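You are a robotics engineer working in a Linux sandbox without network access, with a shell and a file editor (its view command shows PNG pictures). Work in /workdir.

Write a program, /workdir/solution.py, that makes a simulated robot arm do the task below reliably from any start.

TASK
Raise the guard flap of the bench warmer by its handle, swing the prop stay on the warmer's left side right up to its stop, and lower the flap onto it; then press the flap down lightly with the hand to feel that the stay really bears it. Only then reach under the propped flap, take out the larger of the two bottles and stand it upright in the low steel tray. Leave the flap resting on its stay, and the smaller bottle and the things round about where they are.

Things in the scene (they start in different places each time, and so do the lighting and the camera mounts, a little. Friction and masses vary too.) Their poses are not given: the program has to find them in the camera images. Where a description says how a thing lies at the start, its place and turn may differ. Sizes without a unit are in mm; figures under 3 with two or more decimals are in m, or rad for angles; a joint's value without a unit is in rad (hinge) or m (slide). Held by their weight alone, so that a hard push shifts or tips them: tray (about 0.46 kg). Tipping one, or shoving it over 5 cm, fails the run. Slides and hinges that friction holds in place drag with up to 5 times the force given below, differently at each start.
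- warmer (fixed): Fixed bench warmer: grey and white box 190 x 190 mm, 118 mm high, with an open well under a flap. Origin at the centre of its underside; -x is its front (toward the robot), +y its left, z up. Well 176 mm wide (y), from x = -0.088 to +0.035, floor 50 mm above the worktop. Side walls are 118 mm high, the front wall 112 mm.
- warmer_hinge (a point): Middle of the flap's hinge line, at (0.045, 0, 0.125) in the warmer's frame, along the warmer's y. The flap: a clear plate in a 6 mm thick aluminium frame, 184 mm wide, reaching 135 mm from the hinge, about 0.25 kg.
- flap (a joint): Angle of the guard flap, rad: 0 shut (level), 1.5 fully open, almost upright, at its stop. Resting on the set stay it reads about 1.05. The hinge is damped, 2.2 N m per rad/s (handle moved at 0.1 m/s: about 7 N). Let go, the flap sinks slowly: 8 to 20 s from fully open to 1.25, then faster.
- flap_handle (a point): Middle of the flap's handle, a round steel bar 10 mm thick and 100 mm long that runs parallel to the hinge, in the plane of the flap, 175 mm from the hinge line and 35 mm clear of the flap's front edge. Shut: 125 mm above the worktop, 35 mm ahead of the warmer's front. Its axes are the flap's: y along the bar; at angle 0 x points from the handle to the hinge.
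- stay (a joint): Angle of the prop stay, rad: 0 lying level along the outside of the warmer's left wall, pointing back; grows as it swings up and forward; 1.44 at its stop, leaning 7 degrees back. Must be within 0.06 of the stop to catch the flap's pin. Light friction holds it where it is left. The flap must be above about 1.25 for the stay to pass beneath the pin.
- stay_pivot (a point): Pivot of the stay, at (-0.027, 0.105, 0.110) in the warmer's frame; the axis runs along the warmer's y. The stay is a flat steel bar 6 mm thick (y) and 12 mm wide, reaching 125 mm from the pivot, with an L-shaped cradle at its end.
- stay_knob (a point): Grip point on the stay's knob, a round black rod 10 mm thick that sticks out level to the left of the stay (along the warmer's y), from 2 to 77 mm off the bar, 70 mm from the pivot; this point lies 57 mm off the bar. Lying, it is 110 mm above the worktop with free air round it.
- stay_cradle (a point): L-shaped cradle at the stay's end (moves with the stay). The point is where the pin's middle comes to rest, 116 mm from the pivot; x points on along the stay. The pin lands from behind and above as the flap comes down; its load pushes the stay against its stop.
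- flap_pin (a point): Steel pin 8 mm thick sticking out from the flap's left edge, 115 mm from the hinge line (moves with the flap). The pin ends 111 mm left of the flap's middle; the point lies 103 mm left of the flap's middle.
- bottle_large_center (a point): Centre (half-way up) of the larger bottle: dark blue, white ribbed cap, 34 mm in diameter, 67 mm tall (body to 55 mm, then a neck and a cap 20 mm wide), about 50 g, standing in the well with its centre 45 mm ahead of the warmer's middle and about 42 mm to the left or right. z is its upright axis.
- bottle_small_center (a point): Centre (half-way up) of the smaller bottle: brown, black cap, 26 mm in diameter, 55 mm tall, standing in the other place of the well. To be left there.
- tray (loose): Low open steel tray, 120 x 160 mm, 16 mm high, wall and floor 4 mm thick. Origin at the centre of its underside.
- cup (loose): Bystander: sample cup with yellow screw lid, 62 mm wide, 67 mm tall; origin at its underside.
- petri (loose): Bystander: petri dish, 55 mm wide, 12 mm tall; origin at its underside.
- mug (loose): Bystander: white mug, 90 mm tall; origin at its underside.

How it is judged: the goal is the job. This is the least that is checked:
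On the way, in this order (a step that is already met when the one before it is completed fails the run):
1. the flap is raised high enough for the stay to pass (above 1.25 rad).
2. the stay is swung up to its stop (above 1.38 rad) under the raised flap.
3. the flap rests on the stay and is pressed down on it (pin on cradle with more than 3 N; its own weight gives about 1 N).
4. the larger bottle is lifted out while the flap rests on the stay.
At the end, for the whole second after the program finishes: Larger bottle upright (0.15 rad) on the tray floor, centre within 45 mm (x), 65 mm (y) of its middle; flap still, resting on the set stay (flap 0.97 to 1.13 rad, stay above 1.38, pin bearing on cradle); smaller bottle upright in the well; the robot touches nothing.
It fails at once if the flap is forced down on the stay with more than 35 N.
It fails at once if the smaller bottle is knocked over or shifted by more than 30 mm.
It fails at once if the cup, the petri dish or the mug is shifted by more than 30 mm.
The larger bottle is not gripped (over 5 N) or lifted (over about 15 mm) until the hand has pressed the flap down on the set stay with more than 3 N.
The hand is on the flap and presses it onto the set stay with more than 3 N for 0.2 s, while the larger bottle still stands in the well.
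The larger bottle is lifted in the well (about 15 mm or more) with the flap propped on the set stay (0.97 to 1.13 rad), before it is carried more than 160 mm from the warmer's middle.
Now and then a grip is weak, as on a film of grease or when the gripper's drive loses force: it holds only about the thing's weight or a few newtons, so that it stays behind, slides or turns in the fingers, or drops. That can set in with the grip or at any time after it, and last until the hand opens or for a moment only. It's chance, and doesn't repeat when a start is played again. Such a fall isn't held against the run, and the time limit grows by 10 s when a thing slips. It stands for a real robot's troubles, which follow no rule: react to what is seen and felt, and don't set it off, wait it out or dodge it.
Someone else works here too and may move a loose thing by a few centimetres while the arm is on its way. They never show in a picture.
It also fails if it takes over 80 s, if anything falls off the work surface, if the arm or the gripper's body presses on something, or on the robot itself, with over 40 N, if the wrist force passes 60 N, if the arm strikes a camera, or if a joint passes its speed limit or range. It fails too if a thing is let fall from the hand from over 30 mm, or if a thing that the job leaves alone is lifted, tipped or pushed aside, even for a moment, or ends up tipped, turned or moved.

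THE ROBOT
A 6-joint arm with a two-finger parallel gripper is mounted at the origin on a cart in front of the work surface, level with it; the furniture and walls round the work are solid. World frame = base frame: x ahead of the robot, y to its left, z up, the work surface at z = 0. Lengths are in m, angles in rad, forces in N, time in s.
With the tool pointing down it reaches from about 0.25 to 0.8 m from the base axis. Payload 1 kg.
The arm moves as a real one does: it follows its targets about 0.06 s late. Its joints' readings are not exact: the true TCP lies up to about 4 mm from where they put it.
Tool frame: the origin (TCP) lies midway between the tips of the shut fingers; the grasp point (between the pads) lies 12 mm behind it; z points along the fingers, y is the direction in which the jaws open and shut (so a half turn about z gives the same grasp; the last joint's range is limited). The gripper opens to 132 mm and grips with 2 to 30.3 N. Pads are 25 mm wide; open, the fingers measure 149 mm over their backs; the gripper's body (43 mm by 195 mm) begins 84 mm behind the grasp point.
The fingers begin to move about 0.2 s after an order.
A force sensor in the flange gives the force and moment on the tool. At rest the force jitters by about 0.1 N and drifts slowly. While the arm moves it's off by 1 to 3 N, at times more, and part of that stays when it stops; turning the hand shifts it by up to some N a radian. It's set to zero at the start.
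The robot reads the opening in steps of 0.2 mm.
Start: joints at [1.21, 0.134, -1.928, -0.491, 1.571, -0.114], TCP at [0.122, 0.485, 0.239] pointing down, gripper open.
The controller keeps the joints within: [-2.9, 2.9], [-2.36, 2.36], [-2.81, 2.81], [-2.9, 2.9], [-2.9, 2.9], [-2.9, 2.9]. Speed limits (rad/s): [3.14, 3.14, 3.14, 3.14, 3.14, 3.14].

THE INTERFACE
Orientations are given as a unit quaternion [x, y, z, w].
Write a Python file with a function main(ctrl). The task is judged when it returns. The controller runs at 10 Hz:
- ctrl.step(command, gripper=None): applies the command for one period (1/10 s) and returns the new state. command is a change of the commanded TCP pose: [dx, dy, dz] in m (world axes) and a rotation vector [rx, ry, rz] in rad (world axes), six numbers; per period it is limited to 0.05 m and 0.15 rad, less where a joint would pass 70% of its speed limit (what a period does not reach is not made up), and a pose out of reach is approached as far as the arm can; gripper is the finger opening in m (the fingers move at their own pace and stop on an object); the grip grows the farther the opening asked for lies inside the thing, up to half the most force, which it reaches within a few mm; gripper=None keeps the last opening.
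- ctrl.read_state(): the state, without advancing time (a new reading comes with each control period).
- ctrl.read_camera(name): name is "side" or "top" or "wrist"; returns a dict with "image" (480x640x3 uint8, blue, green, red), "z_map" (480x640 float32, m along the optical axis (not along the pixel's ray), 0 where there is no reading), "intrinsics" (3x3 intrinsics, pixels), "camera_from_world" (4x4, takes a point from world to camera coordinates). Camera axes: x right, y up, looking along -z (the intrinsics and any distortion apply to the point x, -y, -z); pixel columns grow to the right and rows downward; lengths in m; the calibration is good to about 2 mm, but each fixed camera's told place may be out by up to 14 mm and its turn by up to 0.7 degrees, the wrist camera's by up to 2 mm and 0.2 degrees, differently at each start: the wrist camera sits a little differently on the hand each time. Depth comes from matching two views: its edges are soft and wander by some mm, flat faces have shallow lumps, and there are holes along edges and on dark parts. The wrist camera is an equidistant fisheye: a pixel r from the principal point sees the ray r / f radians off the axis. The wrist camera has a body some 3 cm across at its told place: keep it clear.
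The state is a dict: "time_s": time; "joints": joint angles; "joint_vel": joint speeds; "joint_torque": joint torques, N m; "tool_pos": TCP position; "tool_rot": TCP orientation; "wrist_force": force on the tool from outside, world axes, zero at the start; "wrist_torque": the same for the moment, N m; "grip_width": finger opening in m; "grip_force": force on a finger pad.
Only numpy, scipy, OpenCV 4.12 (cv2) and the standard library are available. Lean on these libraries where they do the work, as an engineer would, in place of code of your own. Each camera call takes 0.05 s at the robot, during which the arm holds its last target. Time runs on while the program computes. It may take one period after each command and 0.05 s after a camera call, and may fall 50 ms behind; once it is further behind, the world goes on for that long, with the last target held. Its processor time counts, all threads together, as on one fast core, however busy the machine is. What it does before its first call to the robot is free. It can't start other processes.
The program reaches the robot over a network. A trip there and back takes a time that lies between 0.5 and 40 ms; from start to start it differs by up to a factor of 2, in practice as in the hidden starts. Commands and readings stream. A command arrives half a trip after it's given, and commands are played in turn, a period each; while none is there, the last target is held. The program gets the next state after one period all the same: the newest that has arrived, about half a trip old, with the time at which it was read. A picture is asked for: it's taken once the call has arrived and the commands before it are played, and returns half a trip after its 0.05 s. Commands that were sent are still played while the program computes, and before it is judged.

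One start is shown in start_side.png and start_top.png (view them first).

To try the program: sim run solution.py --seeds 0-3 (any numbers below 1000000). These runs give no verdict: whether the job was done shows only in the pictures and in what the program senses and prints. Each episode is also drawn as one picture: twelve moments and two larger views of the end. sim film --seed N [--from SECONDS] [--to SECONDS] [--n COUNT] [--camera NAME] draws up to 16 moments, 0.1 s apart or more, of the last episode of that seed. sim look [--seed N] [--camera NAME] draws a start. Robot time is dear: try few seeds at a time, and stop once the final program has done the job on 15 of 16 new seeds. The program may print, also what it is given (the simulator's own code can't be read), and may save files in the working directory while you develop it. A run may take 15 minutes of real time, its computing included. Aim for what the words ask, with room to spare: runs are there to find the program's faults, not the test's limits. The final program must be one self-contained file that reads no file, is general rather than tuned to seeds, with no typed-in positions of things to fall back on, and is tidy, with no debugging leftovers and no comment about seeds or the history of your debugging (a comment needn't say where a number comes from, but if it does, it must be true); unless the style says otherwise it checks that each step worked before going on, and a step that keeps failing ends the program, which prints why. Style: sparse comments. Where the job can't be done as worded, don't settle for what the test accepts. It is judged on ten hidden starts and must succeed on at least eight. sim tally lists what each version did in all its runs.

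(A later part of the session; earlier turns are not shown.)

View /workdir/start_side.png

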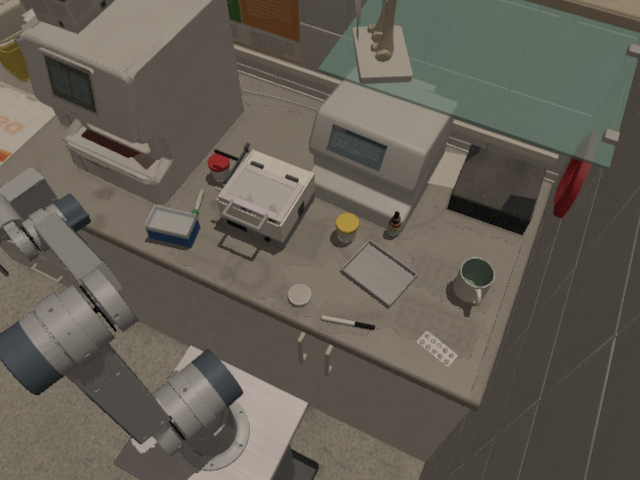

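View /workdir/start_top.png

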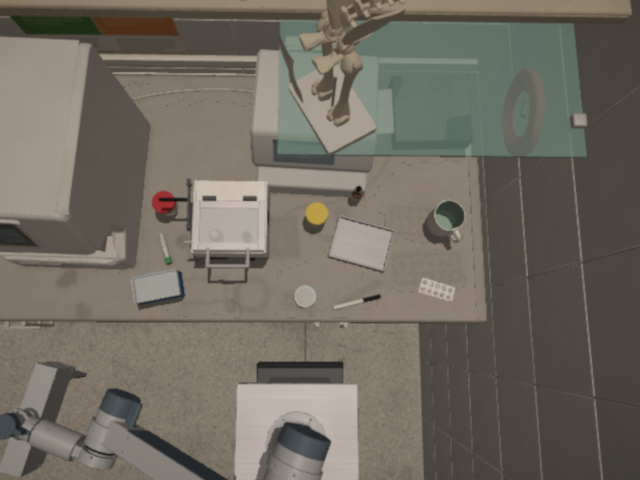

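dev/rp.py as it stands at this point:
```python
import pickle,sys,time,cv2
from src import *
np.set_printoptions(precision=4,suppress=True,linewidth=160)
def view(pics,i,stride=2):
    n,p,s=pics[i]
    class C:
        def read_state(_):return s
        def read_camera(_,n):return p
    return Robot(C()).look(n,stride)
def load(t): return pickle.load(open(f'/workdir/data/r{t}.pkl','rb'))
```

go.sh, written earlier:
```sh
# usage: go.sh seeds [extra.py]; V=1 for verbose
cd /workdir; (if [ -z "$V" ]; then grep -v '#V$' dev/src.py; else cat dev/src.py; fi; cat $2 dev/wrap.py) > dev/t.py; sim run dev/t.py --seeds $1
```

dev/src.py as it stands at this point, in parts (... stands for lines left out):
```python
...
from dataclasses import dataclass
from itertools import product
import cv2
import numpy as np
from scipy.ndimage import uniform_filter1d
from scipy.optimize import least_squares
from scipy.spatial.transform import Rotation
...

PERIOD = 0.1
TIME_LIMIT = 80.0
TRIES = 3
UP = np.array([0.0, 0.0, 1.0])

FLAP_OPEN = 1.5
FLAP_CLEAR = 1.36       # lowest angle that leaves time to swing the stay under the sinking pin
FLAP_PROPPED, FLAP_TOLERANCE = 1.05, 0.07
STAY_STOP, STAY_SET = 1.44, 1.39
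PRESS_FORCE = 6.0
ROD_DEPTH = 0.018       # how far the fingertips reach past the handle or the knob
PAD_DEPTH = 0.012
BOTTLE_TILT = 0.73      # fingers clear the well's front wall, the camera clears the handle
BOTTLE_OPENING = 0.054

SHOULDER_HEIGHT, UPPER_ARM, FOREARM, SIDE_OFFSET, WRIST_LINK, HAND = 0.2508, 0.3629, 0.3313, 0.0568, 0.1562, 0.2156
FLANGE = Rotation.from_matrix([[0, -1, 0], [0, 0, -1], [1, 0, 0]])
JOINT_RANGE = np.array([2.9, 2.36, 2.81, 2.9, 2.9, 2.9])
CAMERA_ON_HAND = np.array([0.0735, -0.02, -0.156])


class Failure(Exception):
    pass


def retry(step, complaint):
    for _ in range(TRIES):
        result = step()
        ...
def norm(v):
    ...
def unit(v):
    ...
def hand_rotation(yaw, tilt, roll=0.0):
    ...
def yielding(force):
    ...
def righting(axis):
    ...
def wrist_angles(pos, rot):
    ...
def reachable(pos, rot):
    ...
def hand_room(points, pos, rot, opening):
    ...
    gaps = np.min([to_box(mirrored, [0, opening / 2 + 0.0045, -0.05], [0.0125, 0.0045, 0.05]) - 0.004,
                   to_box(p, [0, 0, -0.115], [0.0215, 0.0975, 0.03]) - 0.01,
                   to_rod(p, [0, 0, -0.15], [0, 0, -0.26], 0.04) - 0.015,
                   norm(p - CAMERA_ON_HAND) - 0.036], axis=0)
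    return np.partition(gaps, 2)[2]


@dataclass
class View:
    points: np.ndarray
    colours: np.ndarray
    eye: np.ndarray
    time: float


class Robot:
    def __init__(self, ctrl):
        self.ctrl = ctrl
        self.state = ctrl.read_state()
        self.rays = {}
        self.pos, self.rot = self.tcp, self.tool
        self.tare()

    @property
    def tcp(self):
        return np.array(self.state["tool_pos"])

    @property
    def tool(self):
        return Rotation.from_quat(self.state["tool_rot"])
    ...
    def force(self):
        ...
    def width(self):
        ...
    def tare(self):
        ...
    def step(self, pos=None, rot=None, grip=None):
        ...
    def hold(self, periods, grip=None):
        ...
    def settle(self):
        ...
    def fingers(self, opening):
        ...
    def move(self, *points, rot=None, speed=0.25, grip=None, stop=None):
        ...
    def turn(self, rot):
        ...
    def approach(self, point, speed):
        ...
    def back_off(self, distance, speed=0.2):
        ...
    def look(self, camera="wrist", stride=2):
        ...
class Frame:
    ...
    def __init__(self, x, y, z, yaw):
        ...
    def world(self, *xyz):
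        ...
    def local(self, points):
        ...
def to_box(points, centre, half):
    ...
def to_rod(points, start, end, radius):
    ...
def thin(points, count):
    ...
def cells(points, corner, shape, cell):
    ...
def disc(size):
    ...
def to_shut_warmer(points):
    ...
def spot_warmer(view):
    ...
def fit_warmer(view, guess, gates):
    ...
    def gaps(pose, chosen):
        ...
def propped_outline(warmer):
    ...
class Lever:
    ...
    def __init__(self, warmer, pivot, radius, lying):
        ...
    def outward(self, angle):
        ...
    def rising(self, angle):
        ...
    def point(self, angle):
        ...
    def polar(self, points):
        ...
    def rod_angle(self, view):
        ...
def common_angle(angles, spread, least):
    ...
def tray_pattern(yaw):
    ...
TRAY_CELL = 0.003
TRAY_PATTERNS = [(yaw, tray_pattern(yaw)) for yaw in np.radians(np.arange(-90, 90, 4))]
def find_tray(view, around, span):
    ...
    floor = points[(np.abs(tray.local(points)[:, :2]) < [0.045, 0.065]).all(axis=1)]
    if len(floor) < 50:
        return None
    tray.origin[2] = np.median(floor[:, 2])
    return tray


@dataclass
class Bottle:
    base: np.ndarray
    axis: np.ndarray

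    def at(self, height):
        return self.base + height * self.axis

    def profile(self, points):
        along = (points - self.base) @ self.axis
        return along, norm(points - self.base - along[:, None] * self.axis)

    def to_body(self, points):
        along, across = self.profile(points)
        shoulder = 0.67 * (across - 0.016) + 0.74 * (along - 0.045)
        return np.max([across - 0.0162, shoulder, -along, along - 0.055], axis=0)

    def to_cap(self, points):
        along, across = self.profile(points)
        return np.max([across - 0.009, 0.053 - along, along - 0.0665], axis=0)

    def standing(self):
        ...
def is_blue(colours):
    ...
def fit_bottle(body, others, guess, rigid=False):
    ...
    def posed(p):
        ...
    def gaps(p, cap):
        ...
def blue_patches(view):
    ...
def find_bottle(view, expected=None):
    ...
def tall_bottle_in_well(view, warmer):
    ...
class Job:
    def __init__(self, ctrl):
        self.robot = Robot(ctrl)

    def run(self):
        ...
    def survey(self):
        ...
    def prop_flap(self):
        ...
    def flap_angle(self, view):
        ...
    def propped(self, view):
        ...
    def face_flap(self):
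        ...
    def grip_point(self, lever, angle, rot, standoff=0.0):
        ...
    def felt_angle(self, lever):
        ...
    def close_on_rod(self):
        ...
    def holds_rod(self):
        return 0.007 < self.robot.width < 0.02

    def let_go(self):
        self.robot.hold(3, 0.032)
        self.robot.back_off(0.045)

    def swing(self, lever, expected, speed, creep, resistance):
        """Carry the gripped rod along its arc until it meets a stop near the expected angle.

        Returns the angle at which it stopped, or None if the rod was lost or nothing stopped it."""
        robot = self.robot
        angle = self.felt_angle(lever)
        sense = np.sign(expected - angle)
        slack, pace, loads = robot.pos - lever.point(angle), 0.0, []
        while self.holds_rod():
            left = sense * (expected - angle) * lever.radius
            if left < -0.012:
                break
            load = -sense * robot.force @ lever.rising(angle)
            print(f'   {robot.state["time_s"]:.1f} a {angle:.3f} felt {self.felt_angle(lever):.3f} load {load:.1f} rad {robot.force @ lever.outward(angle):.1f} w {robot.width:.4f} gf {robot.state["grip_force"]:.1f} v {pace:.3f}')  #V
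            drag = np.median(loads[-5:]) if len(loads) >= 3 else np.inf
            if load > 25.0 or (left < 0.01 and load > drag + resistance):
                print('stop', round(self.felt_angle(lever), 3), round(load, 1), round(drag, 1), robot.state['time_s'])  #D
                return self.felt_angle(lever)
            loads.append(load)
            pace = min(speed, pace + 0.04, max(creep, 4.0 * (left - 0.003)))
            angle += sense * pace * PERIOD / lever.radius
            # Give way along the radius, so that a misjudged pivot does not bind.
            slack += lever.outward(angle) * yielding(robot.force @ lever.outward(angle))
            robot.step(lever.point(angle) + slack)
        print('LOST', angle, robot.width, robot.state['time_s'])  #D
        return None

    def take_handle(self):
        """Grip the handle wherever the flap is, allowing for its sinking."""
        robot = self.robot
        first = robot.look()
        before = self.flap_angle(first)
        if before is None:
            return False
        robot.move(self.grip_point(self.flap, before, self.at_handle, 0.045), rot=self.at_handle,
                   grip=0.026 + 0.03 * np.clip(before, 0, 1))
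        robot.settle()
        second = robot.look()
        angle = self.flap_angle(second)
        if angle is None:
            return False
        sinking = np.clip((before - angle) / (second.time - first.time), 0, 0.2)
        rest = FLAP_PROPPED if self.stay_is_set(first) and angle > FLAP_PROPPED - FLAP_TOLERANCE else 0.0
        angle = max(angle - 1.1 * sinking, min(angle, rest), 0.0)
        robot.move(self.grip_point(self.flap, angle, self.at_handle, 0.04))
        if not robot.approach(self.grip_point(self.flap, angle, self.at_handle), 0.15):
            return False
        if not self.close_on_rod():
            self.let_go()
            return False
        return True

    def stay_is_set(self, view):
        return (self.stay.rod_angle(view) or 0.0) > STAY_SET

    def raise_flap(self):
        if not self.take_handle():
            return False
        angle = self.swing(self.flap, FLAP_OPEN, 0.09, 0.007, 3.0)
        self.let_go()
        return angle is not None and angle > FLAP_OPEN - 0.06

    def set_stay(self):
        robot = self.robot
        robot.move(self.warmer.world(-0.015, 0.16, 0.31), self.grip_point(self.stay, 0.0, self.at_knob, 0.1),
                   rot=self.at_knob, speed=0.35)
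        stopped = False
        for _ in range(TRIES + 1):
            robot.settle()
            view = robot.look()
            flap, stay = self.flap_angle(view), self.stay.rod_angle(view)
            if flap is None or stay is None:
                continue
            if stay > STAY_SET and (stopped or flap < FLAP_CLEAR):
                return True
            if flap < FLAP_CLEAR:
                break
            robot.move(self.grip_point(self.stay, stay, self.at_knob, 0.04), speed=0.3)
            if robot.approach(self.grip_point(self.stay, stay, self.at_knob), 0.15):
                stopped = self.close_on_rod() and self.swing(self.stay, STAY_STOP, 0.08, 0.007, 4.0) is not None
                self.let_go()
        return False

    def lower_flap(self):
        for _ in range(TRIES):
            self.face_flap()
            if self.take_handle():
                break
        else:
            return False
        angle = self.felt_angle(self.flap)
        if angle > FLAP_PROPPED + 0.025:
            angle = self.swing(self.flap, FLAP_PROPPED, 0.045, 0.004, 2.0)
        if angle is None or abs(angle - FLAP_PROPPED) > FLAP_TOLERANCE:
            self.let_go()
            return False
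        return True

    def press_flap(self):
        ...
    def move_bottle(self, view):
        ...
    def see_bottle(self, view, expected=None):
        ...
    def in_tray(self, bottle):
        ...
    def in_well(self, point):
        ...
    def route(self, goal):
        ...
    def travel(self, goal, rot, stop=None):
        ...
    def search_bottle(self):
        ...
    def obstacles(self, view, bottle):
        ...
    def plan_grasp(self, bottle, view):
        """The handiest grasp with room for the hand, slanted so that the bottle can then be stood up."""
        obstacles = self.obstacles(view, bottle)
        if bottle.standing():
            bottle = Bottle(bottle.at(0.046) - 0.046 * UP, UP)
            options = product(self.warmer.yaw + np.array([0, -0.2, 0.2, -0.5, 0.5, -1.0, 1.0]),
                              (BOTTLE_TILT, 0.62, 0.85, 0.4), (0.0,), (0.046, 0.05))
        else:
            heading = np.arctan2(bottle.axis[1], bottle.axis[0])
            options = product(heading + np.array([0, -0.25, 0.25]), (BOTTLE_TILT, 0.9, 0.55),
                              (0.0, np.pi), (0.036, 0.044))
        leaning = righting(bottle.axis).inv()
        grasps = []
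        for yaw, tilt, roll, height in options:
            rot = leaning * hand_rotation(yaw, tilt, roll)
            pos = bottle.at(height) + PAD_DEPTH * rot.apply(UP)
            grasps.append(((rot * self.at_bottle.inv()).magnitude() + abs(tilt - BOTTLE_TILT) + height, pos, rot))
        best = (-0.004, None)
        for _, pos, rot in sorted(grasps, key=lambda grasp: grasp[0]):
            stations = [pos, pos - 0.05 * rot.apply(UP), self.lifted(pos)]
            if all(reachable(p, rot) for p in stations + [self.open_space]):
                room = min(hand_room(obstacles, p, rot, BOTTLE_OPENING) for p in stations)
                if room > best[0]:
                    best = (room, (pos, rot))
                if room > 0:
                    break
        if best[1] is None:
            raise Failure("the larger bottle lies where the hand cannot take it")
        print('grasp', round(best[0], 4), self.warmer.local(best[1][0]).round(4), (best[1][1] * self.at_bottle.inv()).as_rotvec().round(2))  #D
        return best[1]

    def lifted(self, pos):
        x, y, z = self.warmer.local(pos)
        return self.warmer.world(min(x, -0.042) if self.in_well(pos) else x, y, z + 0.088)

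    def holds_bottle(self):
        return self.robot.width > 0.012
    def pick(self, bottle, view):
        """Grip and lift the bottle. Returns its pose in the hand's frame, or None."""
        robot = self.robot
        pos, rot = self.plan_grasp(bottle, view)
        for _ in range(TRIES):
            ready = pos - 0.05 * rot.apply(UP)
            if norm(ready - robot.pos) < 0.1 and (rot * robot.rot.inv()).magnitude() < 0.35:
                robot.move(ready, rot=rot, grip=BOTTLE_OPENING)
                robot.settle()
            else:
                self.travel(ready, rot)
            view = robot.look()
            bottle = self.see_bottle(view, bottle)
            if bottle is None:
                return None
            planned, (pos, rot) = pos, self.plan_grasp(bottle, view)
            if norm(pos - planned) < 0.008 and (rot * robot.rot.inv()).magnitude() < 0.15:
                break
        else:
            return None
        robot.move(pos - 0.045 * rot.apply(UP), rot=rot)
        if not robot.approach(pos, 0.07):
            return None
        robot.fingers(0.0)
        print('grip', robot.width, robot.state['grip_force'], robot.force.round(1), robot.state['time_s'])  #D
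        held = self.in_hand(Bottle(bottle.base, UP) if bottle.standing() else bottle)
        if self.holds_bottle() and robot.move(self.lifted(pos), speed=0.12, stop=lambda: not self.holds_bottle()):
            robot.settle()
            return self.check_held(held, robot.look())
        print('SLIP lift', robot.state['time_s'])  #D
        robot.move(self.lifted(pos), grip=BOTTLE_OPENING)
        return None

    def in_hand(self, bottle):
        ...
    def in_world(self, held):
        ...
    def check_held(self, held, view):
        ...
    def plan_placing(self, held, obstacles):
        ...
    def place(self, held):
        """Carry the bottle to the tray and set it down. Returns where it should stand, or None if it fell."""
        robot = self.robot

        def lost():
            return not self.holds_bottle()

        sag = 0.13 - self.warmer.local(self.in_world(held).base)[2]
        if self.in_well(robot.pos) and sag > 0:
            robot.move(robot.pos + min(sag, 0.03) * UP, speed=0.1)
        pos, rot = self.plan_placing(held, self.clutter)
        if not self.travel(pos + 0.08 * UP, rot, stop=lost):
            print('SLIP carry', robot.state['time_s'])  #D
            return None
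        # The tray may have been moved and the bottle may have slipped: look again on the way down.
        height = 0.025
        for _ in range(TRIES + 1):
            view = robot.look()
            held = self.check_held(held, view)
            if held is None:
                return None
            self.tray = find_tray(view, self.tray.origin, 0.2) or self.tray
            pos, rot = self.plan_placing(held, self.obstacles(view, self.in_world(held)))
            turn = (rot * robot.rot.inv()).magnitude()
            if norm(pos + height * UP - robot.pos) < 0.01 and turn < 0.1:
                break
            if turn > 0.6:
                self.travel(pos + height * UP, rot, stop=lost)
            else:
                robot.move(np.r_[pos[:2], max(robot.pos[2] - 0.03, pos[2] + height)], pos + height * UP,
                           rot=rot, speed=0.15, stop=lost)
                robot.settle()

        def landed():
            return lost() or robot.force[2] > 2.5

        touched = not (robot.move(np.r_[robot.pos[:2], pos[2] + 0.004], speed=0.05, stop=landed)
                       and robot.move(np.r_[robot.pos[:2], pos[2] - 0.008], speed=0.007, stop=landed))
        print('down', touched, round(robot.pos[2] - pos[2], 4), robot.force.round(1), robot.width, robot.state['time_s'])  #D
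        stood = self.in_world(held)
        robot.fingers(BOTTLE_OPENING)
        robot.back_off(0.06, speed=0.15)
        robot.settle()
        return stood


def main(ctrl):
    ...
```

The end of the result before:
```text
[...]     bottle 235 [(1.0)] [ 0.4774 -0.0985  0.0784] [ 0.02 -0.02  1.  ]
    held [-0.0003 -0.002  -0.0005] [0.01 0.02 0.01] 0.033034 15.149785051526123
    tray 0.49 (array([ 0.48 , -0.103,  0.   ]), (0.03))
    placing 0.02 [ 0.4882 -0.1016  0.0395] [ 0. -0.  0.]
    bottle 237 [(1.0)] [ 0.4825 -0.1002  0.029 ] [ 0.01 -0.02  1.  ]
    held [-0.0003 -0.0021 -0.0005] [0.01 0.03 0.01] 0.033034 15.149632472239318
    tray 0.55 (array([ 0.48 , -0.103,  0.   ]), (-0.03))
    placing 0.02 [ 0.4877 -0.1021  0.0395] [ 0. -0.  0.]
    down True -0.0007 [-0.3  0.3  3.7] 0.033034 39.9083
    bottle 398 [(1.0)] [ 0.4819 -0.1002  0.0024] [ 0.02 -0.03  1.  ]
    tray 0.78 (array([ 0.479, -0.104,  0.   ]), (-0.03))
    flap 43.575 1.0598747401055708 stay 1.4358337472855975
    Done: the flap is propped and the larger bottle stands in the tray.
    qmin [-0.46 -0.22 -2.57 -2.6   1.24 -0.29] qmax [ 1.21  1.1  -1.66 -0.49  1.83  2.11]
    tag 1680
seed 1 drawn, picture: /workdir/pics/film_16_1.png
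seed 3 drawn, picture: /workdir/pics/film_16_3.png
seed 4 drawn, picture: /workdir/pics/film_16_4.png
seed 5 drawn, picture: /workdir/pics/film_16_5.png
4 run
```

```bash
cd /workdir; sim film --seed 3 --from 34.2 --to 39.8 --n 16 --camera wrist; cd dev; python3 -c "
from rp import *
log,p=load(2825)
for s in log:
    if 33.9<s['time_s']<35.6: print(round(s['time_s'],1),s['tool_pos'],s['grip_width'],round(s['grip_force'],1),s['wrist_force'].round(1))"
```

View /workdir/pics/part_3_0.png

```text
picture: /workdir/pics/part_1_3.png
34.0 [0.5098 0.0815 0.0891] 0.053929000000000005 0.0 [-0.8 -2.7  0.4]
34.1 [0.5122 0.0817 0.0863] 0.053929000000000005 0.0 [ 0.8 -2.6  0.2]
34.2 [0.513  0.0817 0.0854] 0.053929000000000005 0.0 [ 0.3 -2.5  0.8]
34.3 [0.513  0.0817 0.0854] 0.053929000000000005 0.0 [ 0.2 -2.4  0.8]
34.4 [0.513  0.0817 0.0854] 0.042586000000000006 0.0 [ 0.1 -2.2  0.7]
34.5 [0.513  0.0818 0.0854] 0.032835 15.1 [ 0.3 -2.2  0.7]
34.6 [0.513  0.0818 0.0854] 0.032835 15.1 [ 0.2 -2.3  0.8]
34.7 [0.513  0.0818 0.0853] 0.033233 1.9 [-0.2 -2.3 -0.1]
34.8 [0.5132 0.0818 0.0893] 0.033233 1.5 [ 0.2 -2.8 -0.9]
34.9 [0.5124 0.0818 0.0986] 0.029452000000000002 1.1 [-0.5 -2.1  0.3]
35.0 [0.5118 0.0816 0.1106] 0.007363000000000001 0.0 [ 0.3 -2.2 -0.2]
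35.1 [0.5115 0.0816 0.1216] 0.000796 0.0 [-0.3 -2.7  1. ]
35.2 [0.5107 0.0815 0.1279] 0.000398 0.0 [ 0.5 -2.7 -0.9]
35.3 [0.5095 0.0814 0.1402] 0.011940000000000001 0.0 [-1.1 -2.6 -0.6]
35.4 [0.5088 0.0814 0.1592] 0.034626000000000004 0.0 [-0.8 -2.2  1.3]
35.5 [0.5085 0.0814 0.1717] 0.051143 0.0 [-0.1 -3.   1.2]
35.6 [0.5082 0.0814 0.1758] 0.05373 0.0 [ 0.3 -2.3  0.8]
```

```text
The path /workdir/pics/part_3_0.png does not exist. Please provide a valid path.
```

View /workdir/pics/part_1_3.png

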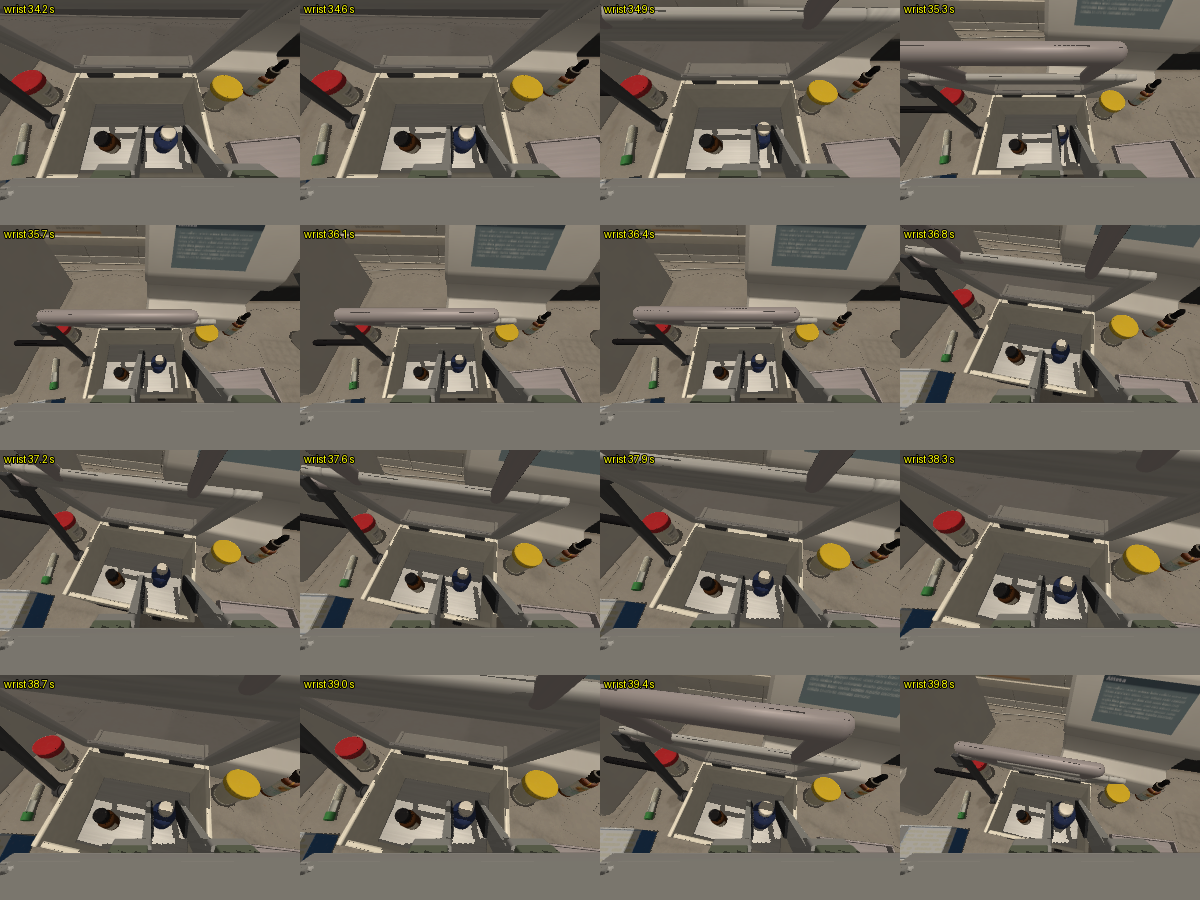

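```bash
cd /workdir; python3 - <<'E'
s=open('dev/src.py').read()
def rep(a,b,n=1):
    global s
    assert s.count(a)==n,(a,s.count(a)); s=s.replace(a,b)
rep("FLAP_CLEAR = 1.36 ","FLAP_CLEAR = 1.41 ")
rep("BOTTLE_OPENING = 0.054\n","BOTTLE_OPENING, BOTTLE_SQUEEZE = 0.054, 0.028\n")
# swings
rep('''class Failure(Exception):''','''@dataclass
class Stroke:
    """A swing up to a stop: where that is expected, the pace before and near it, and how it is felt."""
    stop: float
    sense: int
    speed: float
    creep: float
    resistance: float
    most_force: float


RAISING = Stroke(FLAP_OPEN, 1, speed=0.09, creep=0.007, resistance=3.0, most_force=20.0)
SETTING = Stroke(STAY_STOP, 1, speed=0.08, creep=0.007, resistance=4.0, most_force=22.0)
LOWERING = Stroke(FLAP_PROPPED, -1, speed=0.045, creep=0.004, resistance=2.0, most_force=9.0)


class Failure(Exception):''')
a=s.index("    def swing(");b=s.index("    def take_handle")
s=s[:a]+'''    def swing(self, lever, stroke):
        """Carry the gripped rod along its arc until it meets the stop.

        Returns the angle at which it stopped, or None if the rod was lost or nothing stopped it."""
        robot = self.robot
        pace, loads = 0.0, []
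        while self.holds_rod():
            angle = lever.polar(robot.pos - ROD_DEPTH * robot.rot.apply(UP))[0]
            left = stroke.sense * (stroke.stop - angle) * lever.radius
            if left < -0.012:
                break
            load = -stroke.sense * robot.force @ lever.rising(angle)
            print(f'   {robot.state["time_s"]:.1f} a {angle:.3f} felt {self.felt_angle(lever):.3f} load {load:.1f} rad {robot.force @ lever.outward(angle):.1f} w {robot.width:.4f} gf {robot.state["grip_force"]:.1f} v {pace:.3f}')  #V
            drag = np.median(loads[-5:]) if len(loads) >= 4 else np.inf
            if load > stroke.most_force or (left < 0.008 and load > drag + stroke.resistance):
                print('stop', round(self.felt_angle(lever), 3), round(load, 1), round(drag, 1), robot.state['time_s'])  #D
                return self.felt_angle(lever)
            loads.append(load)
            pace = min(stroke.speed, pace + 0.04, max(stroke.creep, 4.0 * (left - 0.003)))
            ahead = angle + stroke.sense * pace * PERIOD / lever.radius
            # Give way along the radius, so that a misjudged pivot does not bind.
            give = lever.outward(angle) * yielding(robot.force @ lever.outward(angle))
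            robot.step(robot.pos + lever.point(ahead) - lever.point(angle) + give)
        print('LOST', robot.width, robot.state['time_s'])  #D
        return None

'''+s[b:]
rep("self.swing(self.flap, FLAP_OPEN, 0.09, 0.007, 3.0)","self.swing(self.flap, RAISING)")
rep("self.swing(self.stay, STAY_STOP, 0.08, 0.007, 4.0)","self.swing(self.stay, SETTING)")
rep('''        angle = self.felt_angle(self.flap)
        if angle > FLAP_PROPPED + 0.025:
            angle = self.swing(self.flap, FLAP_PROPPED, 0.045, 0.004, 2.0)
''','''        angle = self.swing(self.flap, LOWERING)
''')
rep('''        rest = FLAP_PROPPED if self.stay_is_set(first) and angle > FLAP_PROPPED - FLAP_TOLERANCE else 0.0
        angle = max(angle - 1.1 * sinking, min(angle, rest), 0.0)
''','''        # A flap that has sunk onto the stay is taken a little high, so that the grip lifts it off.
        lowest = FLAP_PROPPED + 0.03 if self.stay_set and angle > FLAP_PROPPED - FLAP_TOLERANCE else 0.0
        angle = max(angle - 1.2 * sinking, lowest)
''')
rep('''    def stay_is_set(self, view):
        return (self.stay.rod_angle(view) or 0.0) > STAY_SET

''','')
rep("        self.robot = Robot(ctrl)\n","        self.robot = Robot(ctrl)\n        self.stay_set = False\n")
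rep('''            if stay > STAY_SET and (stopped or flap < FLAP_CLEAR):''','''            self.stay_set = stay > STAY_SET
            if self.stay_set and (stopped or flap < FLAP_CLEAR):''')
# bottle
rep("stations = [pos, pos - 0.05 * rot.apply(UP), self.lifted(pos)]","stations = [pos, pos - 0.05 * rot.apply(UP), *self.lift_path(pos)]")
a=s.index("    def lifted(");b=s.index("    def pick(")
s=s[:a]+'''    def lift_path(self, pos):
        """Straight up; in the well first back from under the handle."""
        x, y, z = self.warmer.local(pos)
        x = min(x, -0.042) if self.in_well(pos) else x
        return [self.warmer.world(x, y, z + rise) for rise in (0.025, 0.088)]

    def holds_bottle(self):
        return self.robot.width > BOTTLE_SQUEEZE + 0.002

    def grips_firmly(self):
        return self.holds_bottle() and self.robot.state["grip_force"] > 8.0

'''+s[b:]
rep("        robot.fingers(0.0)\n","        robot.fingers(BOTTLE_SQUEEZE)\n")
rep('''        if self.holds_bottle() and robot.move(self.lifted(pos), speed=0.12, stop=lambda: not self.holds_bottle()):
            robot.settle()
            return self.check_held(held, robot.look())
        print('SLIP lift', robot.state['time_s'])  #D
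        robot.move(self.lifted(pos), grip=BOTTLE_OPENING)
        return None
''','''        if self.grips_firmly() and robot.move(*self.lift_path(pos), speed=0.12, stop=lambda: not self.grips_firmly()):
            robot.settle()
            return self.check_held(held, robot.look())
        print('SLIP lift', robot.state['time_s'], robot.width, robot.state['grip_force'])  #D
        # The grip is failing: put the bottle back before it falls, and start afresh.
        robot.move(np.r_[robot.pos[:2], pos[2]], speed=0.08,
                   stop=lambda: not self.holds_bottle() or robot.force[2] > 5.0)
        robot.fingers(BOTTLE_OPENING)
        robot.move(*self.lift_path(pos)[int(robot.pos[2] > pos[2] + 0.025):])
        robot.settle()
        return None
''')
rep("if not self.travel(pos + 0.08 * UP, rot, stop=lost):","if not self.travel(pos + 0.07 * UP - 0.03 * rot.apply(UP) * [1, 1, 0], rot, stop=lost):")
open('dev/src.py','w').write(s)
E
cat > dev/f_flap.py <<'E'

_step = Robot.step
def _fstep(self,pos=None,rot=None,grip=None):
    t=self.state['time_s']
    if 8.6<t<8.8: grip=0.06
    _step(self,pos,rot,grip)
Robot.step=_fstep
_lower=Job.lower_flap
def _l(self):
    self.robot.hold(110); return _lower(self)
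Job.lower_flap=_l
E
cat > dev/f_drop.py <<'E'

_step = Robot.step
_d=[0]
def _fstep(self,pos=None,rot=None,grip=None):
    if not _d[0] and self.state['time_s']>30 and self.state['grip_force']>10 and self.tcp[1]<DROPY:
        _d[0]=1;grip=0.045;print('TEST DROP',self.tcp)
        _step(self,pos,rot,grip);_step(self);_step(self);_step(self,grip=0.028);_step(self);_step(self);_step(self);return
    _step(self,pos,rot,grip)
Robot.step=_fstep
DROPY=-0.06
E
V=1 bash dev/go.sh 6 dev/f_flap.py | sed 's/np.float64//g'
```

```bash
cd /workdir; bash dev/go.sh 7-9 dev/f_drop.py | sed 's/np.float64//g' | grep -v '^    \(flap\|warmer\)'
```

```text
seed 6: ran (61.3 s, 0.35 s of it while the program computed)
  peaks (forces smoothed over 0.04 s; joint_speed as a share of its limit): {'wrist_N': 21.79, 'joint_speed': 0.53}
  printed:
    warmer [ 0.5636  0.1331  0.0012 -0.0392] 0.9750104123281966
    tray 0.9 (array([ 0.505, -0.2  ,  0.   ]), (-0.24))
    warmer [ 5.622e-01  1.329e-01 -3.000e-04 -4.210e-02] 0.9805825242718447
    flap 4.7083 0.006495716336478441 stay None
    flap 5.6667 0.0006153863452769285 stay 0.2957027886646809
       7.5 a -0.002 felt 0.004 load 0.5 rad 10.6 w 0.0098 gf 15.1 v 0.000
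       7.5 a 0.021 felt 0.007 load 3.1 rad 8.1 w 0.0098 gf 15.1 v 0.040
       7.7 a 0.067 felt 0.029 load 7.3 rad 2.2 w 0.0098 gf 15.2 v 0.080
       7.8 a 0.118 felt 0.076 load 9.2 rad 0.8 w 0.0098 gf 15.1 v 0.090
       7.8 a 0.169 felt 0.131 load 8.3 rad -11.8 w 0.0098 gf 15.1 v 0.090
       8.0 a 0.220 felt 0.183 load 7.6 rad -8.5 w 0.0098 gf 15.1 v 0.090
       8.1 a 0.271 felt 0.230 load 8.0 rad -6.1 w 0.0098 gf 15.1 v 0.090
       8.2 a 0.323 felt 0.277 load 8.1 rad -3.2 w 0.0098 gf 15.1 v 0.090
       8.2 a 0.374 felt 0.324 load 9.2 rad -2.9 w 0.0098 gf 15.1 v 0.090
       8.3 a 0.425 felt 0.371 load 8.0 rad 1.9 w 0.0098 gf 15.1 v 0.090
       8.4 a 0.477 felt 0.417 load 8.8 rad 7.1 w 0.0098 gf 15.1 v 0.090
       8.6 a 0.528 felt 0.465 load 9.2 rad 12.4 w 0.0098 gf 15.1 v 0.090
       8.7 a 0.579 felt 0.514 load 10.0 rad 15.7 w 0.0098 gf 15.1 v 0.090
       8.8 a 0.630 felt 0.565 load 10.2 rad 17.4 w 0.0098 gf 15.1 v 0.090
       8.8 a 0.681 felt 0.619 load 10.2 rad 17.0 w 0.0098 gf 15.1 v 0.090
       8.9 a 0.732 felt 0.682 load 3.5 rad 0.1 w 0.0195 gf 1.2 v 0.090
    LOST 0.04179 9.05
    flap 10.55 0.6413504331145805 stay None
    flap 11.4333 0.5688469155467055 stay None
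       13.3 a 0.466 felt 0.463 load 3.3 rad 15.5 w 0.0098 gf 15.1 v 0.000
       13.4 a 0.489 felt 0.466 load 3.4 rad -1.5 w 0.0098 gf 15.1 v 0.040
       13.5 a 0.534 felt 0.480 load 6.5 rad -10.9 w 0.0098 gf 15.1 v 0.080
       13.6 a 0.585 felt 0.518 load 8.6 rad -5.5 w 0.0098 gf 15.1 v 0.090
       13.7 a 0.637 felt 0.566 load 9.7 rad 6.0 w 0.0098 gf 15.1 v 0.090
       13.8 a 0.688 felt 0.617 load 10.0 rad 15.8 w 0.0098 gf 15.1 v 0.090
       13.9 a 0.739 felt 0.670 load 11.7 rad 16.3 w 0.0098 gf 15.1 v 0.090
       14.0 a 0.790 felt 0.724 load 10.3 rad 12.6 w 0.0098 gf 15.1 v 0.090
       14.1 a 0.841 felt 0.778 load 9.6 rad 11.9 w 0.0098 gf 15.1 v 0.090
       14.2 a 0.891 felt 0.831 load 10.0 rad 11.4 w 0.0098 gf 15.1 v 0.090
       14.3 a 0.942 felt 0.884 load 9.7 rad 9.7 w 0.0098 gf 15.1 v 0.090
       14.4 a 0.992 felt 0.934 load 8.8 rad -1.8 w 0.0098 gf 15.1 v 0.090
       14.5 a 1.043 felt 0.981 load 8.4 rad -7.1 w 0.0098 gf 15.1 v 0.090
       14.6 a 1.093 felt 1.039 load 9.5 rad -3.2 w 0.0098 gf 15.1 v 0.090
       14.7 a 1.144 felt 1.096 load 8.2 rad -2.7 w 0.0098 gf 15.1 v 0.090
       14.8 a 1.194 felt 1.149 load 9.2 rad -1.7 w 0.0098 gf 15.1 v 0.090
       14.9 a 1.245 felt 1.200 load 9.0 rad -2.4 w 0.0098 gf 15.1 v 0.090
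       15.0 a 1.295 felt 1.252 load 8.4 rad -1.5 w 0.0098 gf 15.1 v 0.090
       15.1 a 1.346 felt 1.303 load 7.6 rad -1.4 w 0.0098 gf 15.1 v 0.090
       15.2 a 1.397 felt 1.354 load 7.3 rad -1.5 w 0.0098 gf 15.1 v 0.090
       15.3 a 1.430 felt 1.402 load 5.7 rad -3.0 w 0.0098 gf 15.1 v 0.060
       15.4 a 1.451 felt 1.434 load 4.0 rad -3.0 w 0.0098 gf 15.1 v 0.037
       15.5 a 1.464 felt 1.454 load 3.6 rad -1.2 w 0.0098 gf 15.1 v 0.022
       15.6 a 1.471 felt 1.466 load 2.7 rad -0.6 w 0.0098 gf 15.1 v 0.013
       15.7 a 1.476 felt 1.473 load 2.0 rad 0.8 w 0.0098 gf 15.1 v 0.008
       15.8 a 1.480 felt 1.478 load 1.7 rad 1.7 w 0.0098 gf 15.1 v 0.007
       15.9 a 1.484 felt 1.482 load 1.1 rad 2.9 w 0.0098 gf 15.1 v 0.007
       16.0 a 1.488 felt 1.486 load 1.3 rad 4.3 w 0.0098 gf 15.1 v 0.007
       16.1 a 1.491 felt 1.489 load 5.4 rad 6.8 w 0.0098 gf 15.1 v 0.007
    stop 1.489 5.4 1.7 16.1167
    flap 18.2167 1.4763574135847124 stay 0.2847202941510904
       20.1 a 0.272 felt 0.267 load -1.7 rad -18.5 w 0.0098 gf 15.1 v 0.000
       20.2 a 0.331 felt 0.267 load -1.1 rad -10.0 w 0.0098 gf 15.1 v 0.040
       20.3 a 0.450 felt 0.312 load 6.5 rad -2.7 w 0.0098 gf 15.1 v 0.080
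       20.4 a 0.568 felt 0.427 load 6.3 rad -4.6 w 0.0098 gf 15.1 v 0.080
       20.5 a 0.687 felt 0.550 load 5.8 rad -4.4 w 0.0098 gf 15.1 v 0.080
       20.6 a 0.806 felt 0.669 load 6.6 rad -4.1 w 0.0098 gf 15.1 v 0.080
       20.7 a 0.925 felt 0.787 load 6.7 rad -4.6 w 0.0098 gf 15.1 v 0.080
       20.8 a 1.045 felt 0.904 load 6.4 rad -2.9 w 0.0098 gf 15.1 v 0.080
       20.9 a 1.164 felt 1.018 load 6.0 rad -2.2 w 0.0098 gf 15.1 v 0.080
       21.0 a 1.261 felt 1.131 load 5.5 rad -0.8 w 0.0098 gf 15.1 v 0.065
       21.1 a 1.318 felt 1.217 load 6.2 rad -0.1 w 0.0098 gf 15.1 v 0.038
       21.2 a 1.351 felt 1.265 load 6.0 rad -0.9 w 0.0098 gf 15.1 v 0.022
       21.3 a 1.370 felt 1.291 load 6.4 rad 0.1 w 0.0098 gf 15.1 v 0.013
       21.4 a 1.382 felt 1.306 load 6.4 rad 0.7 w 0.0098 gf 15.1 v 0.008
       21.5 a 1.392 felt 1.316 load 5.6 rad 0.6 w 0.0098 gf 15.1 v 0.007
       21.6 a 1.402 felt 1.325 load 6.0 rad 0.8 w 0.0098 gf 15.1 v 0.007
       21.7 a 1.413 felt 1.334 load 6.4 rad 1.1 w 0.0098 gf 15.1 v 0.007
       21.8 a 1.423 felt 1.344 load 6.4 rad 0.9 w 0.0098 gf 15.1 v 0.007
       21.9 a 1.434 felt 1.354 load 6.2 rad 0.8 w 0.0098 gf 15.1 v 0.007
       22.0 a 1.444 felt 1.363 load 6.2 rad 0.5 w 0.0098 gf 15.1 v 0.007
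       22.1 a 1.455 felt 1.373 load 5.5 rad 0.7 w 0.0098 gf 15.1 v 0.007
       22.2 a 1.465 felt 1.382 load 5.6 rad 1.6 w 0.0098 gf 15.1 v 0.007
       22.3 a 1.475 felt 1.392 load 5.7 rad 1.3 w 0.0098 gf 15.1 v 0.007
       22.4 a 1.486 felt 1.401 load 5.5 rad 0.9 w 0.0098 gf 15.1 v 0.007
       22.5 a 1.496 felt 1.411 load 5.6 rad 1.1 w 0.0098 gf 15.1 v 0.007
       22.6 a 1.507 felt 1.420 load 5.4 rad 0.9 w 0.0098 gf 15.1 v 0.007
       22.7 a 1.517 felt 1.429 load 6.1 rad 0.5 w 0.0098 gf 15.1 v 0.007
       22.8 a 1.528 felt 1.439 load 5.7 rad 1.4 w 0.0098 gf 15.1 v 0.007
       22.9 a 1.538 felt 1.448 load 5.8 rad 1.9 w 0.0098 gf 15.1 v 0.007
       23.0 a 1.549 felt 1.458 load 5.8 rad 2.4 w 0.0098 gf 15.2 v 0.007
       23.1 a 1.559 felt 1.467 load 6.0 rad 2.2 w 0.0098 gf 15.2 v 0.007
       23.2 a 1.569 felt 1.476 load 6.3 rad 2.5 w 0.0098 gf 15.2 v 0.007
       23.3 a 1.580 felt 1.485 load 6.0 rad 2.6 w 0.0098 gf 15.2 v 0.007
       23.4 a 1.590 felt 1.495 load 5.8 rad 3.3 w 0.0098 gf 15.2 v 0.007
       23.5 a 1.601 felt 1.503 load 8.2 rad 2.3 w 0.0098 gf 15.2 v 0.007
       23.6 a 1.611 felt 1.507 load 13.0 rad 0.6 w 0.0098 gf 15.2 v 0.007
    stop 1.507 13.0 6.0 23.5917
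    flap 24.5917 1.4042832150136335 stay 1.4520936036492107
    flap 37.175 1.0506210556183881 stay 1.4552508321719184
    flap 37.85 1.0510839100216782 stay 1.4597532050576731
       39.6 a 1.080 felt 1.088 load -2.2 rad -2.4 w 0.0098 gf 15.1 v 0.000
       39.7 a 1.075 felt 1.088 load -2.1 rad -2.9 w 0.0098 gf 15.1 v 0.009
       39.8 a 1.072 felt 1.088 load -1.6 rad -7.6 w 0.0098 gf 15.1 v 0.005
       39.9 a 1.069 felt 1.085 load -1.3 rad -7.1 w 0.0098 gf 15.1 v 0.004
       40.0 a 1.067 felt 1.082 load -1.2 rad -6.8 w 0.0098 gf 15.1 v 0.004
       40.1 a 1.065 felt 1.080 load -0.5 rad -5.7 w 0.0098 gf 15.1 v 0.004
       40.2 a 1.063 felt 1.078 load -0.9 rad -4.7 w 0.0098 gf 15.1 v 0.004
       40.3 a 1.060 felt 1.077 load -1.1 rad -4.3 w 0.0098 gf 15.1 v 0.004
       40.4 a 1.058 felt 1.076 load -0.9 rad -3.9 w 0.0098 gf 15.1 v 0.004
       40.5 a 1.056 felt 1.074 load -1.0 rad -3.8 w 0.0098 gf 15.1 v 0.004
       40.6 a 1.053 felt 1.072 load -0.8 rad -3.6 w 0.0098 gf 15.1 v 0.004
       40.7 a 1.051 felt 1.071 load -0.6 rad -3.6 w 0.0098 gf 15.1 v 0.004
       40.8 a 1.049 felt 1.069 load -0.6 rad -4.0 w 0.0098 gf 15.1 v 0.004
       40.9 a 1.046 felt 1.067 load -0.8 rad -3.6 w 0.0098 gf 15.1 v 0.004
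       41.0 a 1.044 felt 1.065 load -0.6 rad -2.3 w 0.0098 gf 15.1 v 0.004
       41.1 a 1.042 felt 1.062 load -0.1 rad -0.9 w 0.0098 gf 15.1 v 0.004
       41.2 a 1.040 felt 1.059 load 0.6 rad 0.6 w 0.0098 gf 15.1 v 0.004
       41.3 a 1.037 felt 1.056 load 0.3 rad 2.7 w 0.0098 gf 15.1 v 0.004
       41.4 a 1.035 felt 1.054 load 0.2 rad 4.2 w 0.0098 gf 15.1 v 0.004
       41.5 a 1.033 felt 1.051 load 1.7 rad 4.0 w 0.0098 gf 15.1 v 0.004
       41.6 a 1.030 felt 1.050 load 3.7 rad 2.9 w 0.0098 gf 15.1 v 0.004
    stop 1.05 3.7 0.3 41.6333
      press 0.0 1.036 0.0149 [0. 0. 0.]
      press 0.1 1.036 0.0149 [ 0.1 -0.1 -0.1]
      press 1.4 1.036 0.0151 [ 0.8 -0.8  1.3]
      press 2.8 1.036 0.0151 [ 1.7 -1.8  2.6]
      press 4.0 1.035 0.0151 [ 3.3 -2.1  2.1]
      press 4.9 1.034 0.0151 [ 4.3 -2.2  2.1]
      press 5.5 1.034 0.0151 [ 4.9 -2.6  2.4]
      press 5.6 1.034 0.0151 [ 5.  -2.4  2.5]
      press 5.8 1.034 0.0151 [ 5.1 -2.4  2.6]
      press 5.7 1.034 0.0151 [ 5.2 -2.2  2.4]
      press 6.1 1.034 0.0151 [ 5.5 -2.3  2.5]
      press 6.0 1.034 0.0151 [ 5.3 -2.4  2.6]
    pressed 7 6.0 43.4333
    flap 47.1333 1.0471007192614241 stay 1.4645265496195585
    well 1.0 [0.5218 0.176  0.0488] blue 0.99
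    grasp 0.0064 [-0.0341  0.0413  0.0862] [0. 0. 0.]
    well 1.0 [0.5216 0.1758 0.0486] blue 0.94
    grasp 0.0062 [-0.0343  0.0411  0.086 ] [0. 0. 0.]
    grip 0.032835 15.147963889612583 [-0.4  1.1 -1.3] 49.7917
    bottle 233 [(1.0)] [0.514  0.1772 0.138 ] [ 0.02 -0.01  1.  ]
    held [-0.0002 -0.0016 -0.0004] [0.01 0.01 0.01] 0.032835 15.147015077382093
    placing 0.02 [ 0.5132 -0.1992  0.0401] [ 0. -0.  0.]
    bottle 233 [(1.0)] [ 0.4823 -0.1979  0.0703] [0.04 0.06 1.  ]
    held [-0.0001  0.0008 -0.0008] [ 0.02 -0.06  0.02] 0.032835 15.147263749240665
    tray 0.8 (array([ 0.501, -0.204,  0.   ]), (-0.24))
    placing 0.02 [ 0.5097 -0.2027  0.0406] [ 0. -0.  0.]
    bottle 227 [(1.0)] [ 0.5024 -0.2056  0.0301] [0.02 0.01 1.  ]
    held [-0.0001 -0.0011 -0.0004] [ 0.02 -0.01  0.01] 0.032835 15.146982623264194
    tray 0.6 (array([ 0.501, -0.204,  0.   ]), (-0.24))
    placing 0.02 [ 0.5092 -0.2032  0.0406] [ 0. -0.  0.]
    down True -0.0013 [-1.1  0.6  3.7] 0.032835 56.025
    bottle 336 [(1.0)] [ 0.5015 -0.2046  0.0033] [ 0.05 -0.    1.  ]
    tray 0.82 (array([ 0.503, -0.202,  0.   ]), (-0.24))
    flap 59.9083 1.046479276232907 stay 1.4592597999880619
    Done: the flap is propped and the larger bottle stands in the tray.
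    qmin [-0.69 -0.3  -2.55 -2.29  1.29 -0.52] qmax [ 1.21  1.04 -1.77 -0.49  1.99  2.03]
    tag 7180
seed 6 drawn, picture: /workdir/pics/film_17_6.png
1 run
```

```text
seed 7: ran (42.73 s, 0.12 s of it while the program computed)
  peaks (forces smoothed over 0.04 s; joint_speed as a share of its limit): {'wrist_N': 21.18, 'joint_speed': 0.5}
  printed:
    tray 0.93 (array([ 0.499, -0.206,  0.   ]), (0.24))
    stop 1.485 11.4 1.8 10.8583
    stop 1.503 12.2 6.0 18.4417
    stop 1.049 3.9 0.8 27.6917
    pressed 7 6.0 29.4917
    well 1.0 [0.5173 0.1383 0.0478] blue 1.0
    grasp 0.0042 [-0.037  -0.0403  0.0861] [0. 0. 0.]
    well 1.0 [0.5174 0.138  0.048 ] blue 1.0
    grasp 0.0045 [-0.0369 -0.0406  0.0863] [0. 0. 0.]
    grip 0.032636000000000005 15.145582894465406 [ 0.3 -0.5  0.1] 35.8583
    bottle 209 [(1.0)] [0.5135 0.14   0.1374] [-0.01 -0.02  1.  ]
    held [ 0.0005 -0.0024  0.0003] [-0.    0.02 -0.  ] 0.032636000000000005 15.144602610944276
    placing 0.02 [ 0.508  -0.2051  0.0398] [ 0. -0.  0.]
    TEST DROP [ 0.49599763 -0.07841268  0.17375137]
    SLIP carry 39.1417
    bottle 33 [(0.44), (1.0), (0.4)] [ 0.4801 -0.0703  0.023 ] [-0.84 -0.44 -0.32]
    bottle 36 [(1.0)] [ 0.4724 -0.0653  0.0297] [-0.52 -0.6  -0.61]
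    bottle 34 [(1.0)] [ 0.4684 -0.0696  0.0236] [-0.43 -0.75 -0.51]
    bottle 39 [(1.0)] [ 0.4632 -0.0738  0.0192] [-0.35 -0.82 -0.44]
    bottle 35 [(1.0)] [ 0.464  -0.0752  0.0194] [-0.35 -0.83 -0.44]
    Stopped: the larger bottle lies where the hand cannot take it
    qmin [-0.46 -0.24 -2.56 -2.26  1.21 -0.28] qmax [ 1.21  1.01 -1.64 -0.49  1.82  2.14]
    tag 3645
seed 8: ran (42.11 s, 0.12 s of it while the program computed)
  peaks (forces smoothed over 0.04 s; joint_speed as a share of its limit): {'wrist_N': 26.56, 'joint_speed': 0.53}; upsets: ['tray was moved 16 mm at 37.6 s']
  printed:
    tray 1.0 (array([ 0.512, -0.135,  0.   ]), (0.1))
    stop 1.479 11.1 2.3 10.8083
    stop 1.515 13.0 6.9 18.475
    stop 1.044 3.7 1.2 27.1833
    pressed 7 5.9 28.6833
    well 1.0 [0.5082 0.2171 0.047 ] blue 1.0
    grasp 0.0045 [-0.0362  0.0405  0.0856] [0. 0. 0.]
    well 1.0 [0.5079 0.2173 0.0473] blue 0.96
    grasp 0.0045 [-0.0365  0.0408  0.0859] [0. 0. 0.]
    grip 0.033034 15.149674092097172 [-0.2  0.6 -0.2] 35.025
    bottle 232 [(1.0)] [0.5019 0.2169 0.1366] [0.03 0.03 1.  ]
    held [-0.0007 -0.0012 -0.0008] [ 0.02 -0.03  0.02] 0.033034 15.149365854544783
    placing 0.02 [ 0.52   -0.1328  0.0377] [ 0. -0.  0.]
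    TEST DROP [ 0.49560269 -0.08131025  0.17158783]
    SLIP carry 38.5917
    bottle 56 [(0.4), (0.91), (0.39)] [ 0.424  -0.1463  0.0216] [ 0.25  0.93 -0.28]
    bottle 56 [(0.98)] [ 0.418  -0.1358  0.021 ] [ 0.73  0.59 -0.34]
    bottle 49 [(1.0)] [ 0.4228 -0.1309  0.0197] [ 0.82  0.42 -0.39]
    bottle 55 [(1.0)] [ 0.4249 -0.129   0.018 ] [ 0.88  0.35 -0.31]
    bottle 50 [(1.0)] [ 0.4238 -0.1271  0.0177] [ 0.93  0.22 -0.28]
    Stopped: the larger bottle lies where the hand cannot take it
    qmin [-0.51 -0.29 -2.54 -2.23  1.34 -0.49] qmax [ 1.21  0.99 -1.76 -0.49  1.97  1.96]
    tag 2334
seed 9: ran (41.32 s, 0.08 s of it while the program computed)
  peaks (forces smoothed over 0.04 s; joint_speed as a share of its limit): {'wrist_N': 22.89, 'joint_speed': 0.54}; upsets: ['tray was moved 22 mm at 37.6 s']
  printed:
    tray 0.99 (array([ 0.499, -0.154,  0.   ]), (0.17))
    stop 1.485 12.5 3.4 11.075
    stop 1.513 12.6 6.0 18.4583
    stop 1.05 4.4 1.5 27.0
    pressed 7 5.9 28.8
    well 1.0 [0.5247 0.1657 0.0493] blue 0.94
    grasp 0.0048 [-0.037   0.0429  0.087 ] [0. 0. 0.]
    well 1.0 [0.5252 0.166  0.0489] blue 1.0
    grasp 0.0047 [-0.0366  0.0431  0.0866] [0. 0. 0.]
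    grip 0.032835 15.150423968019595 [ 0.5 -0.1  1.6] 35.1667
    bottle 221 [(1.0)] [0.5193 0.1661 0.1374] [ 0.02 -0.02  1.  ]
    held [-0.0006 -0.0016 -0.0002] [0.01 0.02 0.01] 0.032835 15.145154931256002
    placing 0.02 [ 0.5068 -0.1515  0.041 ] [ 0. -0.  0.]
    TEST DROP [ 0.51025868 -0.0769209   0.1758205 ]
    SLIP carry 38.55
    bottle 185 [(0.6), (0.4), (1.0)] [ 0.4312 -0.1408  0.0298] [ 0.93  0.13 -0.33]
    bottle 180 [(0.99)] [ 0.4354 -0.1425  0.0295] [ 0.91  0.21 -0.35]
    bottle 182 [(0.98)] [ 0.4365 -0.1422  0.0293] [ 0.91  0.22 -0.36]
    Stopped: the larger bottle lies where the hand cannot take it
    qmin [-0.52 -0.21 -2.56 -2.26  1.41 -0.49] qmax [ 1.21  0.94 -1.82 -0.49  1.97  1.86]
    tag 8918
seed 7 drawn, picture: /workdir/pics/film_20_7.png
seed 8 drawn, picture: /workdir/pics/film_20_8.png
seed 9 drawn, picture: /workdir/pics/film_20_9.png
3 run
```

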